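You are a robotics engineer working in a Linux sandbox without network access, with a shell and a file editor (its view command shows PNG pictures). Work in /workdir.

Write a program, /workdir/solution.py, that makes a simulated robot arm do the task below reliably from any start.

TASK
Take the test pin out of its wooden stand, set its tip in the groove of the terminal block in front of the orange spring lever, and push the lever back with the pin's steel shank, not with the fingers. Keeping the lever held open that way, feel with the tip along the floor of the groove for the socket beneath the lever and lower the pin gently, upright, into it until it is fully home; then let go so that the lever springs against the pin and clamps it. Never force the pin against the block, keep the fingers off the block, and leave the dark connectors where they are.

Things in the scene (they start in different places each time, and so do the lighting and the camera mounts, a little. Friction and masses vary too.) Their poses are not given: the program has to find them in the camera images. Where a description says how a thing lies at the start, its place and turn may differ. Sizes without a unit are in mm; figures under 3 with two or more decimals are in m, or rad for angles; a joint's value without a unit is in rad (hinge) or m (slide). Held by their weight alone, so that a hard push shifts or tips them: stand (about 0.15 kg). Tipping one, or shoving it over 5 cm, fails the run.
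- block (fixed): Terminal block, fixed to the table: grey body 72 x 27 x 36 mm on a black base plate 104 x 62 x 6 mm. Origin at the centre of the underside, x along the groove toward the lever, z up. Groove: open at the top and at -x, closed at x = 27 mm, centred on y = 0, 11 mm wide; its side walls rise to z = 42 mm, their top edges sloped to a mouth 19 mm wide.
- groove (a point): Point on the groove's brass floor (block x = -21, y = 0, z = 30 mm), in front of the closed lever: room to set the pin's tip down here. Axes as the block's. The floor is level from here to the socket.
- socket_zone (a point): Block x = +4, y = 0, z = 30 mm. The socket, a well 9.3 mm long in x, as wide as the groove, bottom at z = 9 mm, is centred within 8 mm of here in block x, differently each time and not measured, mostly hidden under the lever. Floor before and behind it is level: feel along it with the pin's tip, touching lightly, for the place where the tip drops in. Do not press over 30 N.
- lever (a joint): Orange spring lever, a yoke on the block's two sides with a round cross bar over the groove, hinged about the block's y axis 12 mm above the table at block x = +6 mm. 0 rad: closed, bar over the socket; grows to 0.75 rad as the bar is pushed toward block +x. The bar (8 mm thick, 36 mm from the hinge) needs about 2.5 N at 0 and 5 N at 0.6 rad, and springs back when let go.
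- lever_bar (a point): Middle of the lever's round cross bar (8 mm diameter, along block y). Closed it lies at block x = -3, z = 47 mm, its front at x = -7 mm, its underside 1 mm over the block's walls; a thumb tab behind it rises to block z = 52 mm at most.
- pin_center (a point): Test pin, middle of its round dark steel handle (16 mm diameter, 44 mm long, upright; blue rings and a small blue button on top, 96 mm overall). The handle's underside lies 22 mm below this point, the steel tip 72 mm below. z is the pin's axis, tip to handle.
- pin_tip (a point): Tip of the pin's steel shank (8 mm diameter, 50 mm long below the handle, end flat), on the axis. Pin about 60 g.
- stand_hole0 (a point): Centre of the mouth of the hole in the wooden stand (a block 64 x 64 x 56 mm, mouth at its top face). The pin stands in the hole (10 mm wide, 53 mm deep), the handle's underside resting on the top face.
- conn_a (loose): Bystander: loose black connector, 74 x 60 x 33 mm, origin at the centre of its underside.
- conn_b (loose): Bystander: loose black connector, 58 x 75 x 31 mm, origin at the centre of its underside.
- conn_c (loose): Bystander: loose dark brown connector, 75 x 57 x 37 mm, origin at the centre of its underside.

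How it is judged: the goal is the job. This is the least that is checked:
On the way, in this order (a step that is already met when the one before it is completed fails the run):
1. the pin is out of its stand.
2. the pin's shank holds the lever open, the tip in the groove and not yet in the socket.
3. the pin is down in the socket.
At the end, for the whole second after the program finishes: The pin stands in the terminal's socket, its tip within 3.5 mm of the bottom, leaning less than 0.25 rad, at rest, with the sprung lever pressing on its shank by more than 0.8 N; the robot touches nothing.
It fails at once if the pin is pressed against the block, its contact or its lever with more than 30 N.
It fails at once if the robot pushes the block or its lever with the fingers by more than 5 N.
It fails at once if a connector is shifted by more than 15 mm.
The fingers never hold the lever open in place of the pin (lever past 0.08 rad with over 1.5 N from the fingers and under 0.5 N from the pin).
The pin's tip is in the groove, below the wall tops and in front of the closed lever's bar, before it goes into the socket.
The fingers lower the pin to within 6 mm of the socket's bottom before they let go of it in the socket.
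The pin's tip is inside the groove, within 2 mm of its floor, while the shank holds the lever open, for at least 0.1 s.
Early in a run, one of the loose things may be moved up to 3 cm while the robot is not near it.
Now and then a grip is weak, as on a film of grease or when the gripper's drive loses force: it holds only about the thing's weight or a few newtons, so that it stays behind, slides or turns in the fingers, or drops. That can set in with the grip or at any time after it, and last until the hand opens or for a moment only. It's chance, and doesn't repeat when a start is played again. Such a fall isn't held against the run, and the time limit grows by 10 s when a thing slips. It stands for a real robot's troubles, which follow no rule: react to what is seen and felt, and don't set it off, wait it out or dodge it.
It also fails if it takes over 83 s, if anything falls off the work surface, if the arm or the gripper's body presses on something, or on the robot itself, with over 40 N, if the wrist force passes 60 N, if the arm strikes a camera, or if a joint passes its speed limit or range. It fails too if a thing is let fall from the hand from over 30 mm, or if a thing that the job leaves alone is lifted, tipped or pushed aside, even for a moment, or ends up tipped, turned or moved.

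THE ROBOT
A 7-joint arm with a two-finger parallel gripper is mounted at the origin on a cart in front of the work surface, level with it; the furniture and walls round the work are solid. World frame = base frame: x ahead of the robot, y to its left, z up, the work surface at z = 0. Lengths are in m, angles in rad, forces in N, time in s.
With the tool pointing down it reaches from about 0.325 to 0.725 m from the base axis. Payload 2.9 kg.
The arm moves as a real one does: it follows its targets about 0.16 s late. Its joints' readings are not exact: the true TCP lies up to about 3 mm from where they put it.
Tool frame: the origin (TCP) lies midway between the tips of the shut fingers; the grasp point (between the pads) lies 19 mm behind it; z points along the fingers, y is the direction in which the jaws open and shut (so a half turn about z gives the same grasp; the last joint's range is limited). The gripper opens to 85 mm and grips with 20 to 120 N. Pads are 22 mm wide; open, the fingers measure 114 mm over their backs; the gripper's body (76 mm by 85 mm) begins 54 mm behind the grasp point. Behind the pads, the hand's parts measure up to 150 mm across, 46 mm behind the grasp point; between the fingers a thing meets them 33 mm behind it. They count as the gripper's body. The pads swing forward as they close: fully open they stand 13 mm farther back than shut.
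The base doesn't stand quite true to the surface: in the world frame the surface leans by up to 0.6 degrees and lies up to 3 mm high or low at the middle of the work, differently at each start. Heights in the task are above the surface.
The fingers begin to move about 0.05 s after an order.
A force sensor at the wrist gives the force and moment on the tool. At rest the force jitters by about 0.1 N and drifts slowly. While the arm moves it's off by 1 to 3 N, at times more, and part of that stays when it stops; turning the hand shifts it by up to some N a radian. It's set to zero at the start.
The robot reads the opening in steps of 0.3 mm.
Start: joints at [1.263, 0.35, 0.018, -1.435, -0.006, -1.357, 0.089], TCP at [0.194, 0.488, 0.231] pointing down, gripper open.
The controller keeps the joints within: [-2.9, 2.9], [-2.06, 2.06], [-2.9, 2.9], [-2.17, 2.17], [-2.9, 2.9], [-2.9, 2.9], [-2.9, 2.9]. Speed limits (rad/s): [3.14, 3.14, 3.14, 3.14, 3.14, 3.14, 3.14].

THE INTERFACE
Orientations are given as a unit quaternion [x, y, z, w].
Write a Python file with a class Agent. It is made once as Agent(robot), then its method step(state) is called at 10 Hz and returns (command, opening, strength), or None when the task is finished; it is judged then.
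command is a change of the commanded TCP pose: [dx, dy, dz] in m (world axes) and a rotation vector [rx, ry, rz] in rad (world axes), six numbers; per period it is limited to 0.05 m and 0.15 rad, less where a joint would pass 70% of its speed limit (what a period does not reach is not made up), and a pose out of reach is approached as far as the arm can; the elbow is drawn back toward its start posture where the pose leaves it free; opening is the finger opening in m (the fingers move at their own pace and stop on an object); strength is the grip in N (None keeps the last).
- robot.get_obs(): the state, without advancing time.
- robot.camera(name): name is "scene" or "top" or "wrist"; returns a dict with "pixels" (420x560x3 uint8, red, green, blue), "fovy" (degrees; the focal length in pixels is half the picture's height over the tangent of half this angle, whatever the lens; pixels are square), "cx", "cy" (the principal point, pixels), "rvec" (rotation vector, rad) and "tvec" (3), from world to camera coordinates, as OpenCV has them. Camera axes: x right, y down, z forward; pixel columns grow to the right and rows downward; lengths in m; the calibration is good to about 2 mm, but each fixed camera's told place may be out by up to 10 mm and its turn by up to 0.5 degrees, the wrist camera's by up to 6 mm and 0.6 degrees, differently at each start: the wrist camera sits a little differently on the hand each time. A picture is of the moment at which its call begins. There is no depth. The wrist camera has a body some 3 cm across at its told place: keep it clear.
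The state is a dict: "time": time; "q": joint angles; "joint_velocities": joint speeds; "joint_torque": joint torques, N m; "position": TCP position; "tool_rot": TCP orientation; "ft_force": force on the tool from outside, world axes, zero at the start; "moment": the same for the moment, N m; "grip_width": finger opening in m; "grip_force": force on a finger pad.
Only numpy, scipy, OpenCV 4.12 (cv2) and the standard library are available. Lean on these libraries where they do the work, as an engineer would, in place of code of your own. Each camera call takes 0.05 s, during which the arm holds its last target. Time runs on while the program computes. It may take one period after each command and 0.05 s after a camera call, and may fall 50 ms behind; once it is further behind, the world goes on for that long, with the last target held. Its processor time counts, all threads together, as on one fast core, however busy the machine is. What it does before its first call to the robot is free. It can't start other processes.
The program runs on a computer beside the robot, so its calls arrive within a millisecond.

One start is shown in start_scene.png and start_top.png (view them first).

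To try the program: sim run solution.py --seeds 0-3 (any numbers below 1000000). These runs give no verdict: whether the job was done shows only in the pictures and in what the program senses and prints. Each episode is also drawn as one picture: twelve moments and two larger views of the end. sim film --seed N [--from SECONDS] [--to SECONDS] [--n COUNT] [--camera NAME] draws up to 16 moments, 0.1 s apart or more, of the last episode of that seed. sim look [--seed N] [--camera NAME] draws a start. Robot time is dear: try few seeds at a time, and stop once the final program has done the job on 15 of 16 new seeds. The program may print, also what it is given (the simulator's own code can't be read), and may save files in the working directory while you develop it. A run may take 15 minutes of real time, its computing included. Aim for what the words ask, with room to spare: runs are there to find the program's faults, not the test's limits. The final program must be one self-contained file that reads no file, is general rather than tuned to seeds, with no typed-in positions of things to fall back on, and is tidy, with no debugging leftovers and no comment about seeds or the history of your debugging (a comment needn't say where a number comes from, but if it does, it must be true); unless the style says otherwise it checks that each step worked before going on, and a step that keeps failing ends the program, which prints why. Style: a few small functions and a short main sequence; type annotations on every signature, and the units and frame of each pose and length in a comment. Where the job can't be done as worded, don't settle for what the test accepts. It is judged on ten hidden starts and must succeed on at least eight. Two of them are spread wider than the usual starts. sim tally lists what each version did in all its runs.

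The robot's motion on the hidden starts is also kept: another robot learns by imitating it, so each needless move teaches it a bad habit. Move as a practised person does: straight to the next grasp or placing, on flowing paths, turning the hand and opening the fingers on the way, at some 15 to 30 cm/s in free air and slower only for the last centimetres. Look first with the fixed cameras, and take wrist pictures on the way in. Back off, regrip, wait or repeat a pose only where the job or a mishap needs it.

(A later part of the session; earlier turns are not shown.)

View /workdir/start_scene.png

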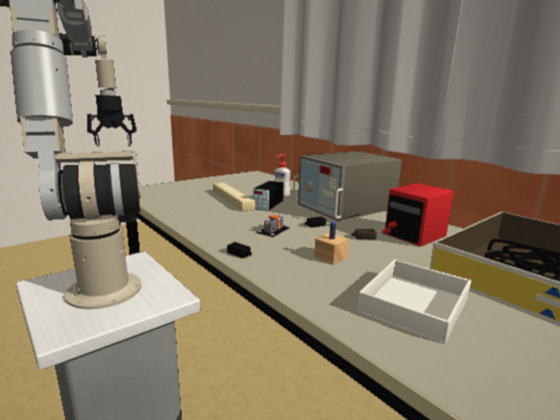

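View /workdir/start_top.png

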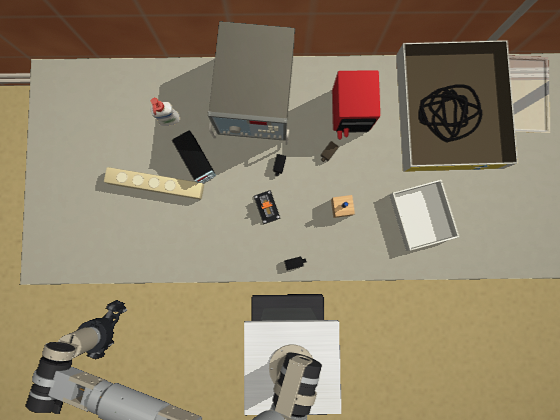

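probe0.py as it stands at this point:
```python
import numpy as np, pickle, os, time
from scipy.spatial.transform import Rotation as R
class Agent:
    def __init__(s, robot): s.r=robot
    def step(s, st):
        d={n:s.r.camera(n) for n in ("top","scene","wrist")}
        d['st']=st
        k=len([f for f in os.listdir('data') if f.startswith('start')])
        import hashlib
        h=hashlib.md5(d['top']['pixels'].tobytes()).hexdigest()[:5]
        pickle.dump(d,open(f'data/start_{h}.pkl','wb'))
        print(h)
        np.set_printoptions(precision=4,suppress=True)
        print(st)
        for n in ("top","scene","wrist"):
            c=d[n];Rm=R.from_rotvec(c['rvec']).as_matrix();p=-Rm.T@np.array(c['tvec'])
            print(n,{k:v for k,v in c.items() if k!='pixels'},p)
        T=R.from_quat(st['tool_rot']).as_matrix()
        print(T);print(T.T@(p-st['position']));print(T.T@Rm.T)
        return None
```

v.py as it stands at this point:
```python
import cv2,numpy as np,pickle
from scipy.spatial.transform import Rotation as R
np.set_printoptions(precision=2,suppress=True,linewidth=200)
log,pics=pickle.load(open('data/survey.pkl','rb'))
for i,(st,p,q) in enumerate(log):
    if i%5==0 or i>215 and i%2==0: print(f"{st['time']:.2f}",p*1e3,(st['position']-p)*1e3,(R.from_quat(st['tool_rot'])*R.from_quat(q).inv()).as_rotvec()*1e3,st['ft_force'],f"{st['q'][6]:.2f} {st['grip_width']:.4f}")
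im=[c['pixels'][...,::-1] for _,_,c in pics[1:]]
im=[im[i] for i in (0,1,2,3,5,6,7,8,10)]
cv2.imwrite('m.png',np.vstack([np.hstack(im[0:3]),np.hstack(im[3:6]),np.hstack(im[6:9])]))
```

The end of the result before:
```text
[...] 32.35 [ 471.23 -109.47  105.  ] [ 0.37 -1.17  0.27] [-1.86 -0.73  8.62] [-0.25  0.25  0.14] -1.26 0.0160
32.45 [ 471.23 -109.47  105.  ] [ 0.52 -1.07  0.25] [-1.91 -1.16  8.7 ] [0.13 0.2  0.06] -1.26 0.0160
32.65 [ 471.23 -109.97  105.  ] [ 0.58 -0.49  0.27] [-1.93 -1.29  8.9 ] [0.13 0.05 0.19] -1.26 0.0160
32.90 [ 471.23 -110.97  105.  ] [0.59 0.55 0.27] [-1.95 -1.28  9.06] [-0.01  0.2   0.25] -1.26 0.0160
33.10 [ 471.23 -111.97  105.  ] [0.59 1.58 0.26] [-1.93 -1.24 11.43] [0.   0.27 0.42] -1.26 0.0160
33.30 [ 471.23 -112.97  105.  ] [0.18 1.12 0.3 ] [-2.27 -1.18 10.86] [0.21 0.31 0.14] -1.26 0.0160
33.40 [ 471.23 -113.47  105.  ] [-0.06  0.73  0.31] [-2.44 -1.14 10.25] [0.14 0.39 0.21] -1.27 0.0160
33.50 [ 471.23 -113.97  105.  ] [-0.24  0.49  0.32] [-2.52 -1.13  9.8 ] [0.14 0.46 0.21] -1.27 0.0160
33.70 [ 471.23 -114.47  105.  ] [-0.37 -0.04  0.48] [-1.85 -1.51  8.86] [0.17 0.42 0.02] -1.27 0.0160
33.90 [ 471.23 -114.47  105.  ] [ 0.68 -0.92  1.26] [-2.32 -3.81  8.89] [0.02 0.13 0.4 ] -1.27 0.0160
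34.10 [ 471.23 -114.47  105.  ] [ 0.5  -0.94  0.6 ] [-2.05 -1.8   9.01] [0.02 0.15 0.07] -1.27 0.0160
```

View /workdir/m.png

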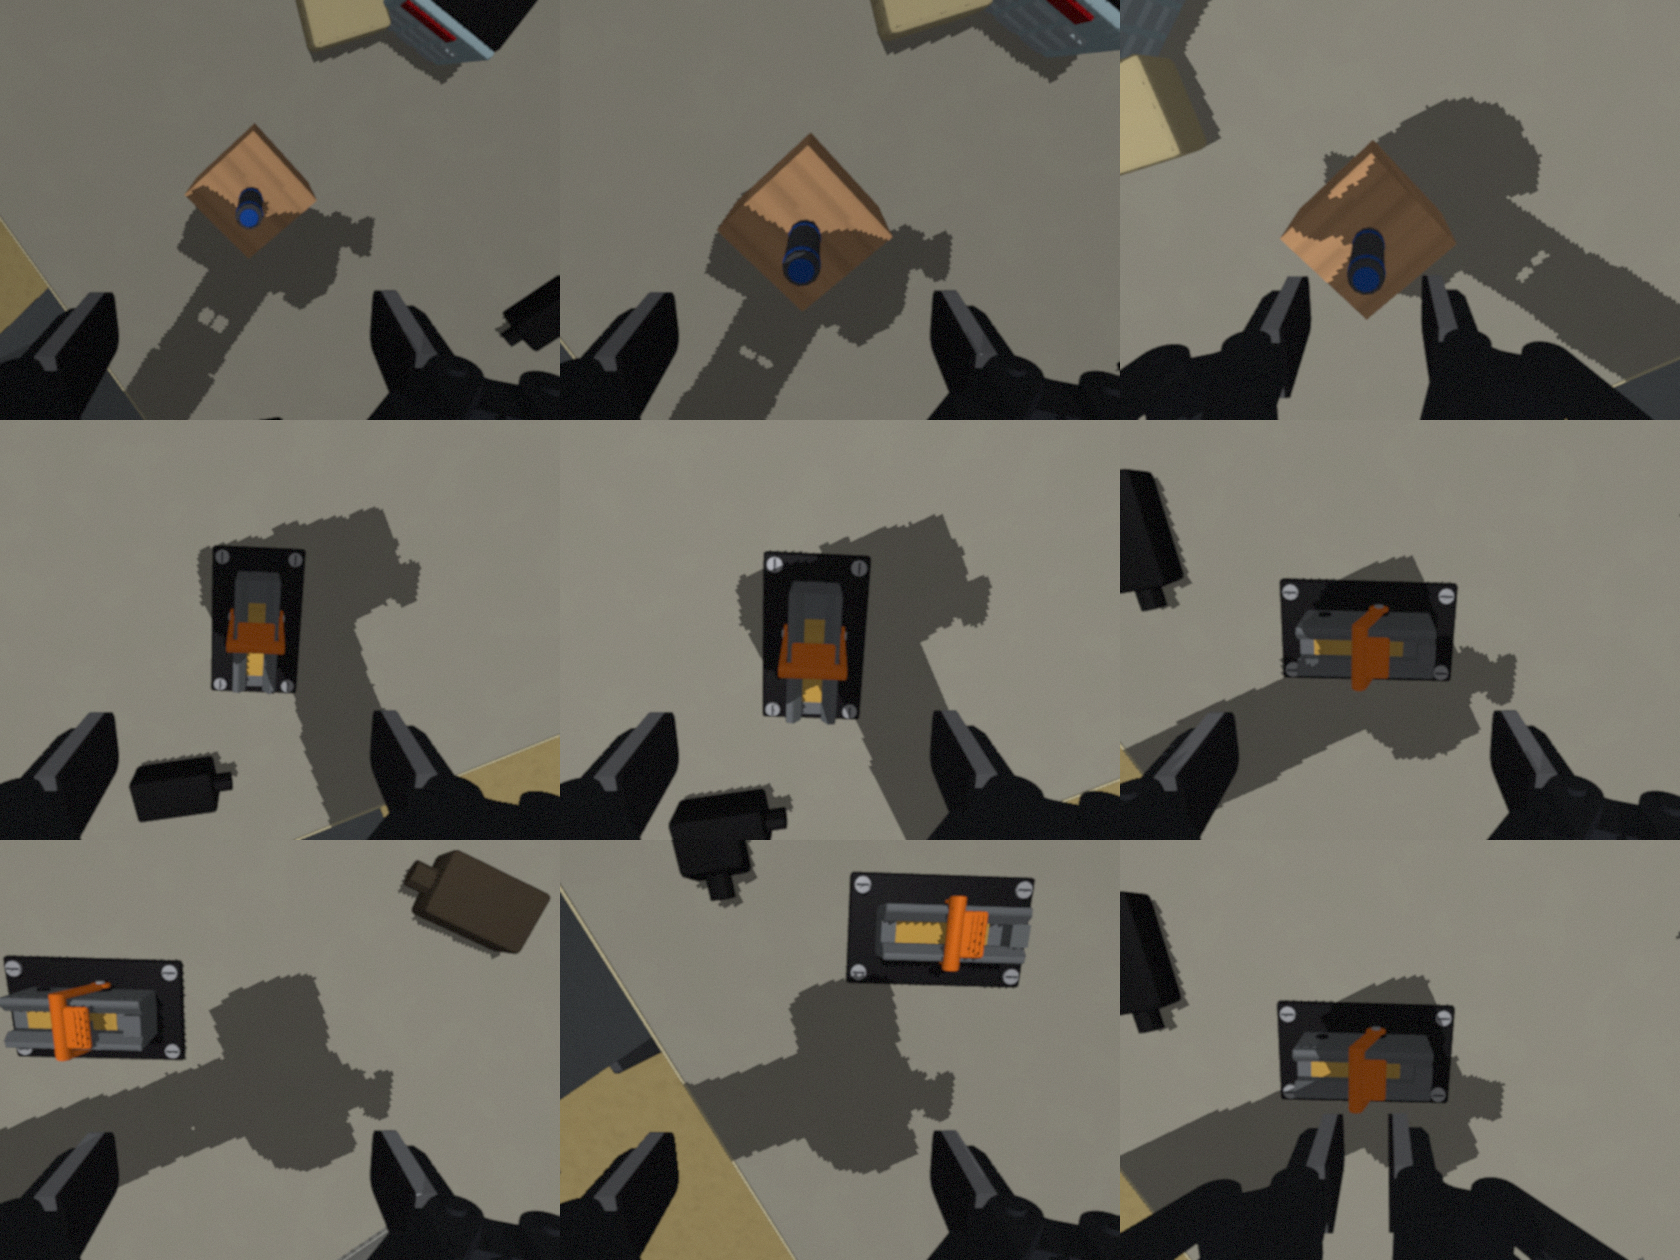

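```bash
cd /workdir; cat > v.py <<'E'
import cv2,numpy as np,pickle
from scipy.spatial.transform import Rotation as R
from scipy.optimize import least_squares
from scipy.ndimage import map_coordinates, gaussian_filter1d
np.set_printoptions(precision=2,suppress=True,linewidth=200)
log,pics=pickle.load(open('data/survey.pkl','rb'))
c=pics[0][2];f=210/np.tan(np.radians(c['fovy']/2));C=np.array([c['cx'],c['cy']])
def proj(c,P,m=np.zeros(7)):
    X=R.from_rotvec(c['rvec']).apply(P)+c['tvec'];X=R.from_rotvec(m[3:6]).apply(X)+m[:3]
    u=X[:,:2]/X[:,2:];return u*(1+m[6]*(u**2).sum(1,keepdims=True))*f+C
def W(p,P): return R.from_rotvec([p[4],p[5],0]).apply(R.from_euler('z',p[3]).apply(P))+p[:3]
box=np.array([[x,y,z] for x in(-.052,.052) for y in(-.031,.031) for z in(0,.006)])
def meas(c,p,rng,m=np.zeros(7)):
    g=c['pixels'].mean(2);uv=proj(c,W(p,box),m);h=cv2.convexHull(uv.astype('f4'),returnPoints=False)[:,0]
    P=[];N=[]
    for a,b in zip(h,np.roll(h,-1)):
        d=uv[b]-uv[a];L=np.linalg.norm(d)
        if L<20: continue
        for t in np.linspace(.08,.92,30):P.append(box[a]+t*(box[b]-box[a]));N.append([d[1]/L,-d[0]/L])
    P=np.array(P);N=np.array(N);u=proj(c,W(p,P),m);s=np.arange(-rng,rng,.1)
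    q=u[:,None]+s[None,:,None]*N[:,None];v=map_coordinates(g,[q[...,1],q[...,0]],order=1,mode='nearest')
    if rng>5: v=np.minimum(v,60)
    d=gaussian_filter1d(v,8,order=1,axis=1);k=d.argmax(1);return P,N,u+s[k,None]*N
Ms=[]
for tag,st,c in pics:
    if tag!='B':continue
    p=np.array([.4712,-.1145,0,-.47,0,0])
    for rng in(20,8,3,3):
        P,N,U=meas(c,p,rng)
        r=least_squares(lambda x:((proj(c,W(np.r_[x,0,0],P))-U)*N).sum(1),p[:4],loss='cauchy',f_scale=rng/8,x_scale=[1e-3]*3+[1e-2]);p[:4]=r.x
    print(p[:4]*1e3,np.median(abs(r.fun)),(abs(r.fun)<.7).mean(),st['position']*1e3);Ms.append((c,P,N,U))
def res(x): return np.concatenate([((proj(c,W(x[:6],P),x[6:])-U)*N).sum(1) for c,P,N,U in Ms[:8]])
r=least_squares(res,np.r_[p,np.zeros(7)],loss='soft_l1',f_scale=.5,x_scale='jac');print(r.x*1e3,np.median(abs(r.fun)))
# straightness of the table edge
for i,(a,b) in ((8,((6,50),(168,300))),(0,((312,3),(398,275)))):
    g=pics[i+ (1 if i else 0)][2]['pixels'].mean(2);a=np.array(a,float);b=np.array(b,float);d=(b-a)/np.linalg.norm(b-a);n=np.array([d[1],-d[0]])
    t=np.linspace(0,1,100);s=np.arange(-12,12,.1);q=(a+t[:,None]*(b-a))[:,None]+s[None,:,None]*n
    v=gaussian_filter1d(map_coordinates(g,[q[...,1],q[...,0]],order=1),8,axis=1);e=s[v.argmax(1)]
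    r=least_squares(lambda x:np.polyval(x,2*t-1)-e,[0,0,0],loss='soft_l1',f_scale=.2);print(r.x,np.median(abs(r.fun)))
E
python3 v.py
```

```text
[ 462.42 -112.29   -1.1  -490.37] 0.20111281643302004 0.8916666666666667 [ 472.37 -115.    149.87]
[ 467.78 -108.8    -0.76 -491.43] 0.14812547915267693 0.7833333333333333 [ 471.39 -114.73  108.22]
[ 462.05 -112.8    -0.88 -491.67] 0.16838098943236035 0.8833333333333333 [ 471.53 -115.64  110.2 ]
[ 465.58 -119.28   -0.92 -492.27] 0.2679822222715976 0.8583333333333333 [ 469.79 -115.7   110.37]
[ 465.3  -118.03   -0.82 -489.08] 0.2624644263779765 0.8416666666666667 [ 541.3  -177.22  120.46]
[ 467.25 -119.72   -1.04 -493.49] 0.14132398031193882 0.8666666666666667 [ 371.84 -145.47  120.26]
[ 467.07 -118.72    0.5  -491.86] 0.161178399492507 0.975 [ 471.81 -205.28  120.24]
[ 465.74 -119.51   -0.85 -491.6 ] 0.24915215795134646 0.8583333333333333 [ 471.84 -115.5   110.42]
[ 465.76 -119.67   -0.73 -491.22] 0.19848476980745416 0.9 [ 471.59 -115.43  100.18]
[ 465.74 -119.65   -0.37 -491.98] 0.1576792644284799 0.825 [ 481.72 -115.41  100.24]
[ 465.62 -119.6    -0.66 -491.15] 0.25241732221173396 0.825 [ 481.75 -115.38  105.22]
[ 465.76 -119.63   -0.73 -492.  ] 0.19208478614417157 0.8833333333333333 [ 471.71 -115.47  105.24]
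[ 465.69 -119.71   -0.64 -490.89] 0.23082174891287152 0.8083333333333333 [ 471.81 -110.46  105.27]
[ 465.78 -119.57   -0.82 -490.54] 0.21366284866680663 0.9416666666666667 [ 471.71 -115.42  105.42]
[ 467.5  -114.06   35.04 -481.38   11.62  -10.61    1.79   -4.76   35.56    0.79   -4.16    8.63   18.71] 0.423782409487205
[-2.79 -3.99 -5.86] 0.37591390783696
[ 0.11  2.2  -1.35] 0.04531495529172902
```

```bash
cd /workdir; cat > solution.py <<'E'
"""Take the test pin from its stand and clamp it in the terminal block's socket.

Units: m, rad, N, s, and px in pictures. Frames: world (robot base), tool (at the
TCP), block and stand (centre of the underside, z up). A "pose" is the array
[x, y, z, yaw] of an upright thing in the world frame.
"""
from dataclasses import dataclass, replace
from itertools import product
from typing import Any, Callable, Generator, Optional

import cv2
import numpy as np
from numpy.linalg import norm
from scipy import ndimage
from scipy.optimize import least_squares
from scipy.spatial.transform import Rotation

Array = np.ndarray
Order = tuple[Array, float, float]
Steps = Generator[Order, None, Any]

UP = np.array([0.0, 0.0, 1.0])
START_TCP = np.array([0.194, 0.488, 0.231])
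PLATE = np.array(list(product((-0.052, 0.052), (-0.031, 0.031), (0.0, 0.006))))
STAND = np.array(list(product((-0.032, 0.032), (-0.032, 0.032), (0.0, 0.056))))
STAND_TOP, SHANK, PIN_LENGTH = 0.056, 0.050, 0.096
GROOVE_X, LAST_X = -0.021, 0.0145
BOTTOM_Z, FLOOR_Z, WALL_Z, LEVER_Z = 0.009, 0.030, 0.042, 0.049
TIP_AHEAD = 0.056
OPENING, GRIP = 0.040, 80.0


class Trouble(Exception):
    """A step did not work."""


@dataclass
class View:
    rgb: Array
    focal: float
    centre: Array
    axes: Array
    eye: Array

    def project(self, points: Array) -> Array:
        local = (points - self.eye) @ self.axes
        return local[..., :2] / local[..., 2:] * self.focal + self.centre

    def at_height(self, pixels: Array, z: float) -> Array:
        rays = np.insert((pixels - self.centre) / self.focal, 2, 1.0, axis=-1) @ self.axes.T
        return self.eye + rays * (z - self.eye[2]) / rays[..., 2:]


def look(robot: Any, name: str) -> View:
    shot = robot.camera(name)
    axes = Rotation.from_rotvec(shot["rvec"]).as_matrix().T
    focal = len(shot["pixels"]) / 2 / np.tan(np.radians(shot["fovy"]) / 2)
    return View(shot["pixels"].astype(np.float32), focal, np.array([shot["cx"], shot["cy"]]),
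                axes, -axes @ shot["tvec"])


def to_world(pose: Array, points: Any) -> Array:
    return np.asarray(points) @ yawed(pose[3]).T + pose[:3]


def yawed(angle: float) -> Array:
    return cv2.Rodrigues(angle * UP)[0]


def sample(image: Array, pixels: Array) -> Array:
    return ndimage.map_coordinates(image, [pixels[..., 1], pixels[..., 0]], order=1, mode="nearest")


def grey(view: View) -> Array:
    return cv2.cvtColor(view.rgb, cv2.COLOR_RGB2GRAY)


def woodiness(view: View) -> Array:
    red, _, blue = cv2.split(view.rgb)
    return red - blue * np.percentile(red[::8, ::8] / (blue[::8, ::8] + 1), 50)


def colour_mask(view: View, low: tuple, high: tuple) -> Array:
    return cv2.inRange(cv2.cvtColor(view.rgb, cv2.COLOR_RGB2HSV), low, high)


BLUE = (205, 0.55, 40), (245, 1, 255)
ORANGE = (12, 0.62, 60), (36, 1, 255)
WOOD = (12, 0.28, 35), (62, 0.75, 255)


def blobs(mask: Array, least: int) -> list[Array]:
    count, labels, stats, _ = cv2.connectedComponentsWithStats(mask)
    return [np.argwhere(labels[y:y + h, x:x + w] == i)[:, ::-1] + [x, y]
            for i, (x, y, w, h, area) in enumerate(stats) if i and area >= least]


def outline(view: View, pose: Array, box: Array) -> Array:
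    hull = cv2.convexHull(view.project(to_world(pose, box)).astype(np.float32), returnPoints=False)[:, 0]
    return np.stack([box[hull], box[np.roll(hull, -1)]], axis=1)


def edge_points(edges: Array, project: Callable[[Array], Array]) -> tuple[Array, Array]:
    points, normals = [], []
    for (a, b), (start, end) in zip(edges, project(edges)):
        du, dv = end - start
        length = np.hypot(du, dv)
        for share in np.linspace(0.1, 0.9, min(int(length / 2), 30)):
            points.append(a + share * (b - a))
            normals.append([dv / length, -du / length])
    return np.array(points), np.array(normals)


def fit_edges(image: Array, edges: Array, project: Callable[[Array, Array], Array],
              guess: Array, spread: Array, reaches: tuple) -> tuple[Array, float]:
    best = guess
    for reach in reaches:
        points, normals = edge_points(edges, lambda p: project(best, p))
        offsets = np.arange(-reach, reach + 0.1, 0.2)
        scans = project(best, points)[:, None] + offsets[:, None] * normals[:, None]
        slope = ndimage.gaussian_filter1d(sample(image, scans), 4, order=1, mode="nearest")
        found = scans[np.arange(len(scans)), slope.argmax(axis=1)]

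        def misfit(x: Array) -> Array:
            return np.r_[((project(x, points) - found) * normals).sum(axis=1), (x - guess) / spread]

        fit = least_squares(misfit, best, loss="cauchy", f_scale=reach / 7, x_scale=spread, max_nfev=12, ftol=1e-3)
        best = fit.x
    return best, float(np.mean(abs(fit.fun[:len(points)]) < 1.0))


def fit_box(view: View, image: Array, box: Array, guess: Array, reaches: tuple) -> tuple[Array, float]:
    return fit_edges(image, outline(view, guess, box), lambda pose, p: view.project(to_world(pose, p)),
                     guess, np.array([0.02, 0.02, 0.004, 0.3]), reaches)


def best_yaw(view: View, image: Array, box: Array, place: Array) -> tuple[float, Array]:
    scored = []
    step = 0.004 * view.focal / norm(view.eye - place)
    for yaw in np.arange(0, np.pi, 0.13):
        pose = np.r_[place[:2], 0.0, yaw]
        points, normals = edge_points(to_world(pose, outline(view, pose, box)), view.project)
        pixels = view.project(points)
        scored.append((np.mean(sample(image, pixels + step * normals) - sample(image, pixels - step * normals)), pose))
    return max(scored, key=lambda pair: pair[0])


def find_block(view: View) -> Array:
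    image = np.log(grey(view) + 20)
    levers = [view.at_height(blob, LEVER_Z) for blob in blobs(colour_mask(view, *ORANGE), 12)]
    levers = [lever for lever in levers if norm(lever.mean(axis=0)) < 0.9 and 0.025 < np.ptp(lever, axis=0).max() < 0.07]
    if not levers:
        raise Trouble("no orange lever in sight")
    _, pose, lever = max(((*best_yaw(view, image, PLATE, lever.mean(axis=0)), lever) for lever in levers), key=lambda t: t[0])
    pose, share = fit_box(view, image, PLATE, pose, (3, 2))
    x, y, _ = ((lever - lever.mean(axis=0)) @ yawed(pose[3])).T
    lean = np.corrcoef(x, y * y)[0, 1]
    print("block", pose, share, lean, len(levers))
    if lean > 0:
        pose[3] -= np.pi
    return pose


def refine_block(view: View, guess: Array) -> Array:
    pose, _ = fit_box(view, np.log(grey(view) + 10), PLATE, guess, (32, 16, 6))
    pose, share = fit_box(view, grey(view), PLATE, pose, (3,))
    print("refine", pose, share)
    if share < 0.5:
        raise Trouble("the block's plate is not clear in the wrist picture")
    return pose


def find_stand(view: View) -> Array:
    wood = colour_mask(view, *WOOD)
    ring = np.array([yawed(a) @ [0.024, 0, 0] for a in np.arange(0, 2 * np.pi, 0.3)])
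    tops = [view.at_height(blob.mean(axis=0), 0.098) for blob in blobs(colour_mask(view, *BLUE), 4)]
    shares = [sample(wood, view.project(ring + np.r_[top[:2], STAND_TOP])).mean() / 255 for top in tops]
    if max(shares, default=0) < 0.5:
        raise Trouble("no pin in a wooden stand in sight")
    image = -woodiness(view)
    place = tops[np.argmax(shares)]
    _, pose = best_yaw(view, image, STAND, place)
    reach = 0.012 * view.focal / norm(view.eye - place)
    pose, _ = fit_box(view, -wood.astype(np.float32), STAND, pose, (reach, reach / 2 + 1))
    pose, share = fit_box(view, image, STAND, pose, (2.5,))
    print("stand", pose, share, max(shares))
    return pose


def calibrate(view: View, state: dict) -> Array:
    tool = Rotation.from_quat(state["tool_rot"]).as_matrix()
    y = state["grip_width"] / 2
    pad = np.array([[[-0.011, y, -0.025], [-0.011, y, -0.016]], [[-0.008, y, -0.013], [0.008, y, -0.013]],
                    [[0.0105, y + 0.0005, -0.013], [0.0105, y + 0.007, -0.013]]])
    edges = np.r_[pad, pad[:, ::-1] * [1, -1, 1]] @ tool.T + state["position"]
    mount, share = fit_edges(grey(view), edges, lambda m, p: remounted(view, m).project(p),
                             np.zeros(4), np.array([0.01, 0.01, 0.01, 0.01]), (32, 32, 10, 3))
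    print("mount", mount, share, tool.T @ view.axes @ mount[:3])
    return mount


def remounted(view: View, mount: Array) -> View:
    return replace(view, eye=view.eye + view.axes @ mount[:3], axes=view.axes @ yawed(mount[3]))


def pointing_down(heading: float) -> Rotation:
    return Rotation.from_euler("xz", [np.pi, heading])


class Agent:
    def __init__(self, robot: Any) -> None:
        self.robot = robot
        self.state = robot.get_obs()
        self.target = START_TCP.copy()
        self.attitude = pointing_down(self.tool.as_euler("xyz")[2])
        self.velocity = np.zeros(3)
        self.opening = self.state["grip_width"]
        self.steps = self.run()

    def step(self, state: dict) -> Optional[Order]:
        self.state = state
        try:
            return next(self.steps, None)
        except Trouble as why:
            print(f"Stopped: {why}")
            return None

    @property
    def tool(self) -> Rotation:
        return Rotation.from_quat(self.state["tool_rot"])

    def wrist(self) -> View:
        return remounted(look(self.robot, "wrist"), self.mount)

    def order(self, velocity: Array, turn: Array = np.zeros(3)) -> Order:
        self.velocity = velocity
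        self.target = self.target + velocity * 0.1
        self.attitude = Rotation.from_rotvec(turn) * self.attitude
        return np.r_[velocity * 0.1, turn], self.opening, GRIP

    def move(self, goal: Array, speed: float, attitude: Optional[Rotation] = None, within: float = 0.0, onward: float = 0.0) -> Steps:
        while (distance := norm(goal - self.target)) > max(within, 1e-4):
            pace = min(speed, np.sqrt(0.7 * distance + onward ** 2), distance / 0.1)
            change = (goal - self.target) / distance * pace - self.velocity
            velocity = self.velocity + change * min(1, 0.08 / (norm(change) + 1e-9))
            turn = np.zeros(3) if attitude is None else (attitude * self.attitude.inv()).as_rotvec()
            turn *= min(1, norm(velocity) * 0.1 / (distance - within), 0.13 / (norm(turn) + 1e-9))
            yield self.order(velocity, turn)

    def wait(self, periods: int) -> Steps:
        for _ in range(periods):
            yield self.order(np.zeros(3))

    def run(self) -> Steps:
        top = look(self.robot, "top")
        block, stand = find_block(top), find_stand(top)
        self.mount = calibrate(look(self.robot, "wrist"), self.state)
        down = pointing_down(block[3] + np.pi / 2)
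        self.opening = OPENING
        yield from self.move(stand[:3] + 0.16 * UP, 0.28, down, within=0.07, onward=0.05)
        stand = find_stand(self.wrist())
        yield from self.move(stand[:3] + 0.135 * UP, 0.2, down, within=0.012, onward=0.05)
        yield from self.move(stand[:3] + 0.105 * UP, 0.08, down, within=0.006, onward=0.05)
        stand = find_stand(self.wrist())
        yield from self.move(stand[:3] + 0.062 * UP, 0.08, down)
        yield from self.wait(2)
        self.opening = 0
        self.wrist()
        yield from self.wait(6)
        self.wrist()
        tip = self.tool.inv().apply(stand[:3] + 0.006 * UP - self.state["position"])
        print("tip", tip)
        tip[1] = 0
        yield from self.move(self.target + 0.08 * UP, 0.12, within=0.018, onward=0.1)
        self.wrist()
        off = down.apply(tip)
        yield from self.move(to_world(block, [GROOVE_X, 0, 0.08]) - off, 0.25, within=0.05, onward=0.03)
        block = refine_block(self.wrist(), block)
        down = pointing_down(block[3] + np.pi / 2)
        yield from self.move(to_world(block, [GROOVE_X, 0, 0.066]) - off, 0.15, down, within=0.005, onward=0.03)
        yield from self.move(to_world(block, [GROOVE_X, 0, 0.05]) - off, 0.04, down, within=0.002, onward=0.02)
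        block = refine_block(self.wrist(), block)
        yield from self.move(to_world(block, [GROOVE_X, 0, 0.044]) - off, 0.02, within=0.001)
        axes = yawed(block[3])
        zero = self.state["ft_force"].copy()
        self.dbg = block, tip, zero

        def feel():
            return (self.state["position"] + self.tool.apply(tip) - block[:3]) @ axes, (self.state["ft_force"] - zero) @ axes
        for _ in range(80):
            p, f = feel()
            if f[2] > 2.5:
                break
            yield self.order(-UP * (0.012 if p[2] > 0.037 else 0.004))
        self.wrist()
        hist = []
        for _ in range(150):
            p, f = feel()
            hist.append(p[2])
            if p[0] > LAST_X or norm(f) > 22 or f[0] < -11 or (p[0] > -0.007 and p[2] < np.median(hist[-12:]) - 0.0006):
                break
            yield self.order(axes @ [0.008 if p[0] < -0.009 else 0.004, 0.0003 * f[1], 0.0003 * (f[2] - 6)])
        self.wrist()
        yield self.order(axes @ [-0.005, 0, 0])
        for _ in range(80):
            p, f = feel()
            if f[2] > 7:
                break
            yield self.order(axes @ [0.0004 * (f[0] + 4), 0.0004 * f[1], -0.010 if p[2] > 0.015 else -0.004])
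        self.opening = OPENING
        yield from self.wait(5)
        yield from self.move(self.target + 0.07 * UP, 0.15)
        self.wrist()
E
cat > tail.py <<'E'

# ---- development logging
import pickle as _pk, hashlib as _hl, time as _tm
np.set_printoptions(precision=4, suppress=True, linewidth=200)
_Agent = Agent
class _Robot:
    def __init__(s, r): s.r = r; s.pics = []
    def get_obs(s): return s.r.get_obs()
    def camera(s, n):
        st = s.r.get_obs(); c = s.r.camera(n); s.pics.append((n, st, c)); return c
class Agent(_Agent):
    def __init__(s, r):
        super().__init__(_Robot(r)); s.log = []; s.name = f"data/run_{int(_tm.time()*1000)%10**8}.pkl"; s.fh = open(s.name, 'wb'); s.n = 0; print(s.name)
    def step(s, st):
        o = super().step(st)
        g = s.steps; names = []
        while g is not None and hasattr(g, 'gi_code'): names.append(g.gi_code.co_name); g = g.gi_yieldfrom
        keep = {k: v for k, v in vars(s).items() if isinstance(v, (np.ndarray, float, tuple)) and getattr(v, 'size', 0) < 100}
        _pk.dump((st, names, keep, s.robot.pics[s.n:]), s.fh); s.fh.flush(); s.n = len(s.robot.pics)
        return o
E
cat > t.py <<'E'
import pickle,glob,time,numpy as np
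from solution import *
np.set_printoptions(precision=4, suppress=True, linewidth=200)
class F:
    def __init__(s,c): s.c=c
    def camera(s,n): return s.c
V=lambda c:look(F(c),'')
if __name__=='__main__':
  for h in "34ef4 5db34 50aec ea04c 9f4ed 0402d 575b3 c71a5".split():
    d=pickle.load(open(f'data/start_{h}.pkl','rb'));t=time.process_time()
    print(find_block(V(d['top'])));find_stand(V(d['top']));calibrate(V(d['wrist']),d['st']);print(time.process_time()-t)
  log,pics=pickle.load(open('data/survey.pkl','rb'))
  m=calibrate(V(pics[0][2]),pics[0][1])
  for tag,st,c in pics[1:11]:
    v=remounted(V(c),m);t=time.process_time()
    find_stand(v) if tag=='S' else refine_block(v,np.array([.48,-.105,0,-.42]));print(time.process_time()-t)
E
python3 t.py
```

```text
block [ 0.4703 -0.115  -0.0001  2.6547] 1.0 0.29152568004341894 1
[ 0.4703 -0.115  -0.0001 -0.4869]
stand [ 0.4942  0.2456 -0.0418  0.2679] 1.0 1.0
mount [-0.002  -0.0059  0.001   0.0051] 0.7692307692307693 [ 0.0054 -0.002   0.0026]
0.05679876100000003
block [ 0.6265  0.1596 -0.0005  0.4545] 1.0 -0.4283511339984878 1
[ 0.6265  0.1596 -0.0005  0.4545]
stand [ 0.6463 -0.0976 -0.0003  1.4501] 1.0 1.0
mount [ 0.0039 -0.0048  0.0003  0.0061] 0.7692307692307693 [0.0045 0.0039 0.0017]
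0.05069276700000003
block [ 0.452  -0.0721  0.0001  2.7361] 1.0 0.2929232786623285 1
[ 0.452  -0.0721  0.0001 -0.4055]
stand [0.4874 0.2648 0.     2.6137] 0.7631578947368421 1.0
mount [-0.0015 -0.0063 -0.0019 -0.0073] 0.7733333333333333 [ 0.0066 -0.0015  0.    ]
0.048130145999999874
block [0.5488 0.1062 0.0006 0.0804] 0.9791666666666666 -0.35831293683501736 1
[0.5488 0.1062 0.0006 0.0804]
stand [ 0.5487 -0.2111 -0.0013  2.7306] 0.9473684210526315 1.0
mount [-0.0003 -0.0027  0.0026  0.0038] 0.775 [ 0.0019 -0.0003  0.0033]
0.04774698700000002
block [ 0.5083 -0.1398 -0.0004  2.7146] 1.0 0.26601249528723075 1
[ 0.5083 -0.1398 -0.0004 -0.427 ]
stand [ 0.4779  0.1494 -0.0008  1.1716] 1.0 1.0
mount [-0.0002  0.0001 -0.0041  0.0077] 0.7733333333333333 [ 0.0011 -0.0002 -0.004 ]
0.045161256999999955
block [ 0.5124 -0.1295  0.      2.6351] 1.0 0.18683743051633925 1
[ 0.5124 -0.1295  0.     -0.5065]
stand [ 0.4784  0.2027 -0.0009  2.9221] 0.9736842105263158 0.830438842203548
mount [-0.0019  0.0026 -0.0011 -0.0032] 0.7792207792207793 [-0.0022 -0.0019 -0.0018]
0.047773429000000034
block [0.4334 0.1228 0.0003 2.9641] 1.0 0.05639940702629611 1
[ 0.4334  0.1228  0.0003 -0.1775]
stand [ 0.4071 -0.2146 -0.0006  0.0485] 0.7631578947368421 1.0
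mount [-0.0022 -0.0037  0.0043  0.0031] 0.7654320987654321 [ 0.0024 -0.0022  0.0051]
0.04603628599999987
block [0.5258 0.1793 0.0001 2.8682] 1.0 0.21002939044548893 1
[ 0.5258  0.1793  0.0001 -0.2734]
stand [ 0.5602 -0.1196 -0.0012  0.388 ] 0.7631578947368421 1.0
mount [ 0.0014 -0.0029  0.0014  0.0033] 0.7792207792207793 [0.0024 0.0014 0.0022]
0.04571097600000007
mount [-0.002  -0.0059  0.001   0.0048] 0.7692307692307693 [ 0.0054 -0.002   0.0026]
stand [0.4828 0.2391 0.0006 0.2671] 0.9928057553956835 1.0
0.02434487900000004
stand [0.4836 0.2385 0.0007 0.2662] 0.9935064935064936 0.904014939309057
0.026115721000000036
stand [0.4851 0.238  0.0004 1.8375] 0.9870967741935484 0.9047619047619048
0.028985093000000184
refine [ 0.4681 -0.1129 -0.0038 -0.4958] 0.925
0.015465003999999949
refine [ 0.4686 -0.1145 -0.0035 -0.4962] 0.9918032786885246
0.01593015100000006
refine [ 0.4678 -0.1133 -0.0036 -0.4959] 0.9083333333333333
0.01610221200000006
refine [ 0.4662 -0.1135 -0.0037 -0.4969] 0.9344262295081968
0.015810043000000107
refine [ 0.4663 -0.1119 -0.0031 -0.4949] 0.8536585365853658
0.01660753200000009
refine [ 0.4681 -0.1144 -0.0037 -0.4976] 0.875
0.015205059999999992
refine [ 0.4682 -0.1129 -0.0022 -0.4962] 1.0
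0.01502387000000005
```

```bash
cd /workdir; cat > v.py <<'E'
from t import *
for h in "34ef4 5db34 50aec ea04c 9f4ed 0402d 575b3 c71a5".split():
    d=pickle.load(open(f'data/start_{h}.pkl','rb'));v=V(d['top']);b=find_block(v)
    red=v.rgb[...,0]-v.rgb[...,1]
    print([int(sample(red,v.project(to_world(b,[[x/1e3,y,.05] for y in(-.008,0,.008)]))).mean()) for x in range(-16,17,2)])
    st=d['st'];v=V(d['wrist']);v=remounted(v,calibrate(v,st));tool=Rotation.from_quat(st["tool_rot"]).as_matrix();y=.04277
    pad = np.array([[[-0.011, y, -0.025], [-0.011, y, -0.016]], [[-0.008, y, -0.013], [0.008, y, -0.013]],
                    [[0.0105, y + 0.0005, -0.013], [0.0105, y + 0.007, -0.013]]])
    edges = np.r_[pad, pad[:, ::-1] * [1, -1, 1]] @ tool.T + st["position"]
    o=[]
    for e in edges:
        P,N=edge_points(e[None],v.project);s=np.arange(-6,6,.1)
        k=ndimage.gaussian_filter1d(sample(grey(v),v.project(P)[:,None]+s[:,None]*N[:,None]),8,order=1).argmax(1);o.append(np.round(s[k][[0,len(k)//2,-1]],1).tolist())
    print(o)
E
python3 v.py | grep -v -e mount -e block
```

```text
[9, 9, 10, 11, 23, 71, 102, 102, 97, 94, 95, 96, 97, 95, 61, 20, 9]
[[-2.3, -2.1, -2.1], [-0.2, 0.2, 0.3], [-0.5, 0.1, -0.2], [-2.1, -2.4, -2.3], [0.4, 0.1, -0.7], [-0.4, 0.5, -0.1]]
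[16, 16, 12, 10, 24, 64, 101, 106, 101, 98, 101, 99, 94, 65, 41, 23, 14]
[[-1.6, -1.4, -1.3], [0.3, 0.1, 0.1], [-0.2, 0.2, -0.1], [-3.0, -2.9, -3.0], [0.2, 0.1, -0.2], [-0.3, -0.5, 0.1]]
[18, 17, 14, 12, 31, 85, 107, 107, 102, 98, 97, 100, 102, 84, 39, 18, 13]
[[-1.8, -1.8, -1.7], [-0.2, 0.3, 0.3], [-0.6, -0.0, 0.1], [-2.2, -2.1, -2.3], [0.1, -0.0, -0.7], [0.1, -0.0, -0.8]]
[17, 17, 15, 15, 36, 85, 106, 105, 97, 92, 93, 94, 94, 77, 45, 20, 15]
[[-2.1, -2.0, -1.7], [-0.2, 0.2, 0.2], [-0.3, 0.1, -0.0], [-3.1, -3.0, -3.1], [0.3, 0.2, -0.8], [0.1, -0.2, -0.2]]
[4, 4, 4, 8, 30, 72, 79, 76, 71, 63, 63, 63, 64, 55, 39, 18, 6]
[[-1.4, -1.6, -1.4], [-0.5, -0.3, 0.1], [-0.3, 0.2, -0.1], [-2.7, -2.8, -2.5], [0.3, 0.1, -0.8], [-0.0, -0.2, -0.3]]
[-2, -3, -4, 1, 18, 64, 83, 82, 79, 60, 56, 62, 60, 46, 24, 3, 0]
[[-1.5, -1.4, -1.4], [0.3, 0.3, -0.1], [-0.3, -0.0, -0.0], [-2.4, -2.6, -2.5], [-0.1, -0.0, -0.7], [0.1, -0.0, -0.1]]
[6, 4, 3, 2, 18, 47, 54, 56, 60, 48, 40, 43, 45, 43, 27, 6, 2]
[[-2.3, -2.4, -2.2], [-0.2, 0.1, -0.3], [-0.3, 0.2, 0.1], [-2.5, -2.4, -2.2], [-0.0, -0.1, -0.0], [0.1, -0.3, -0.3]]
[3, 3, 6, 10, 31, 70, 77, 78, 71, 58, 53, 60, 63, 47, 22, 5, 2]
[[-1.7, -1.7, -1.9], [-0.2, -0.1, 0.2], [-0.2, 0.1, -0.1], [-2.6, -2.8, -2.8], [0.2, -0.0, -0.0], [0.1, -0.3, -0.1]]
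```

```bash
cd /workdir; python3 - <<'E'
s=open('solution.py').read()
a=s.index("    x, y, _ = ((lever");b=s.index("        pose[3] -= np.pi")
s=s[:a]+'''    tab, before = sample(view.rgb[..., 0] - view.rgb[..., 1], view.project(to_world(pose, [[0.0095, 0, LEVER_Z], [-0.0095, 0, LEVER_Z]])))
    print("block", pose, share, tab, before)
    if tab < before:
'''+s[b:]
s=s.replace("[[[-0.011, y, -0.025], [-0.011, y, -0.016]]","[[[-0.0095, y, -0.025], [-0.0095, y, -0.016]]")
s=s.replace('''            return np.r_[((project(x, points) - found) * normals).sum(axis=1), (x - guess) / spread]

        fit = least_squares(misfit, best, loss="cauchy", f_scale=reach / 7, x_scale=spread, max_nfev=12, ftol=1e-3)''','''            gaps = ((project(x, points) - found) * normals).sum(axis=1) * 7 / reach
            return np.r_[np.sign(gaps) * np.sqrt(np.log1p(gaps ** 2)), (x - guess) / spread]

        fit = least_squares(misfit, best, x_scale=spread, max_nfev=12, ftol=1e-3)''').replace("< 1.0))","< 1.4))")
open('solution.py','w').write(s)
E
python3 t.py | grep -v '^0\.'
cat > go.sh <<'E'
cat solution.py tail.py $2 > dev.py; sim run dev.py --seeds $1
E
cat > lg.py <<'E'
import sys,pickle,numpy as np,cv2
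from scipy.spatial.transform import Rotation as R
np.set_printoptions(precision=2,suppress=True,linewidth=200,sign=' ',floatmode='fixed')
def load(n):
    f=open(n if 'pkl' in n else f'data/run_{n}.pkl','rb');L=[]
    while 1:
        try:L.append(pickle.load(f))
        except EOFError:return L
def sheet(L):
    im=[c['pixels'][...,::-1].copy() for l in L for n,st,c in l[3] if n=='wrist'][1:][-12:]
    while len(im)%3: im.append(im[0]*0)
    cv2.imwrite('m.png',np.vstack([np.hstack(im[i:i+3]) for i in range(0,len(im),3)]))
if __name__=='__main__':
    L=load(sys.argv[1]);t0,t1,k=map(float,sys.argv[2:5]);sheet(L)
    for i,(st,names,v,_) in enumerate(L):
        if not(t0<=st['time']<=t1) or i%k: continue
        if 'dbg' in v:
            b,tip,z=v['dbg'];A=R.from_euler('z',b[3]).as_matrix();o=R.from_quat(st['tool_rot']).apply(tip)
            print(f"{st['time']:.2f}",(st['position']+o-b[:3])@A*1e3,(v['target']-st['position'])@A*1e3,(st['ft_force']-z)@A,st['moment']@A,f"{st['grip_width']*1e3:.1f} {st['grip_force']:.0f}",names[-1:])
        else: print(f"{st['time']:.2f}",st['position']*1e3,(v['target']-st['position'])*1e3,st['ft_force'],f"{st['grip_width']*1e3:.1f} {st['grip_force']:.0f}",names[-1:])
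E
sh go.sh 0
```

```text
block [ 0.4704 -0.1151 -0.0004  2.6544] 1.0 37.367477 95.39814
[ 0.4704 -0.1151 -0.0004 -0.4871]
stand [ 0.4919  0.2403 -0.0072  0.2714] 1.0 1.0
mount [-0.002  -0.0059  0.001   0.0055] 1.0 [ 0.0054 -0.002   0.0026]
block [ 0.6272  0.1599 -0.0047  0.455 ] 0.9791666666666666 67.75967 37.068745
[ 0.6272  0.1599 -0.0047  0.455 ]
stand [ 0.6466 -0.0978 -0.0022  1.4514] 0.9736842105263158 1.0
mount [ 0.0039 -0.0048  0.0003  0.0054] 1.0 [0.0045 0.0039 0.0017]
block [ 0.452  -0.072   0.0009  2.736 ] 0.9791666666666666 43.236637 97.59516
[ 0.452  -0.072   0.0009 -0.4056]
stand [0.4874 0.2648 0.0002 2.6135] 0.7631578947368421 1.0
mount [-0.0015 -0.0064 -0.0019 -0.0068] 1.0 [ 0.0066 -0.0015 -0.    ]
block [0.5483 0.106  0.0045 0.0838] 0.9791666666666666 89.362076 38.478096
[0.5483 0.106  0.0045 0.0838]
stand [ 0.5494 -0.2125 -0.0073  2.7225] 0.9210526315789473 1.0
mount [-0.0003 -0.0027  0.0027  0.0035] 1.0 [ 0.0018 -0.0003  0.0033]
block [ 0.5084 -0.1401 -0.0033  2.7156] 1.0 26.638386 73.25957
[ 0.5084 -0.1401 -0.0033 -0.426 ]
stand [ 0.4782  0.15   -0.0041  1.1721] 1.0 1.0
mount [-0.0002  0.0001 -0.0041  0.0073] 1.0 [ 0.0011 -0.0002 -0.004 ]
block [ 0.5123 -0.1294  0.0003  2.6353] 1.0 11.019729 54.720116
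[ 0.5123 -0.1294  0.0003 -0.5062]
stand [ 0.4787  0.2035 -0.0052  2.925 ] 1.0 0.830438842203548
mount [-0.0019  0.0026 -0.0012 -0.0034] 1.0 [-0.0021 -0.0019 -0.0018]
block [0.4333 0.1227 0.0029 2.9637] 0.9583333333333334 15.880912 46.62943
[ 0.4333  0.1227  0.0029 -0.1779]
stand [ 0.4072 -0.215  -0.0026  0.0467] 0.7631578947368421 1.0
mount [-0.0022 -0.0037  0.0043  0.0034] 1.0 [ 0.0023 -0.0022  0.0051]
block [0.5258 0.1791 0.0009 2.8697] 1.0 34.255375 52.60672
[ 0.5258  0.1791  0.0009 -0.2718]
stand [ 0.561  -0.1205 -0.0071  0.3876] 0.7631578947368421 1.0
mount [ 0.0014 -0.0029  0.0014  0.0034] 1.0 [0.0024 0.0014 0.0022]
mount [-0.002  -0.0059  0.001   0.0054] 1.0 [ 0.0054 -0.002   0.0026]
stand [0.4828 0.2391 0.0005 0.2667] 0.9856115107913669 1.0
stand [0.4836 0.2385 0.0008 0.2653] 0.961038961038961 0.904014939309057
stand [0.4851 0.238  0.0005 1.8373] 0.9741935483870968 0.9047619047619048
refine [ 0.4682 -0.1129 -0.0039 -0.4967] 0.9333333333333333
refine [ 0.4686 -0.1145 -0.0035 -0.4969] 0.9918032786885246
refine [ 0.4678 -0.1133 -0.0036 -0.4964] 0.9166666666666666
refine [ 0.4662 -0.1135 -0.0037 -0.4972] 0.9426229508196722
refine [ 0.4664 -0.1118 -0.0031 -0.4944] 0.8780487804878049
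refine [ 0.4681 -0.1145 -0.0037 -0.4985] 0.875
refine [ 0.4682 -0.1129 -0.0022 -0.497 ] 1.0
seed 0: ran (12.9 s)
  peaks (forces smoothed over 0.04 s; joint_speed as a share of its limit): {'wrist_N': 21.82, 'joint_speed': 0.18}
  printed:
    data/run_88284651.pkl
    block [ 0.4704 -0.1151 -0.0004  2.6544] 1.0 37.367477 95.39814
    stand [ 0.4919  0.2403 -0.0072  0.2714] 1.0 1.0
    mount [-0.002  -0.0059  0.001   0.0054] 1.0 [ 0.0054 -0.002   0.0026]
    stand [0.4823 0.2383 0.0003 1.8369] 0.9459459459459459 0.9047619047619048
    stand [0.4835 0.2385 0.0003 0.2675] 0.8205128205128205 0.8571428571428572
    tip [ 0.0002 -0.0004  0.0562]
    refine [ 0.4623 -0.1011  0.0241 -0.492 ] 0.6097560975609756
    refine [ 0.4662 -0.1142 -0.0043 -0.4921] 0.8760330578512396
seed 0 drawn, picture: /workdir/pics/film_10_0.png
1 run
```

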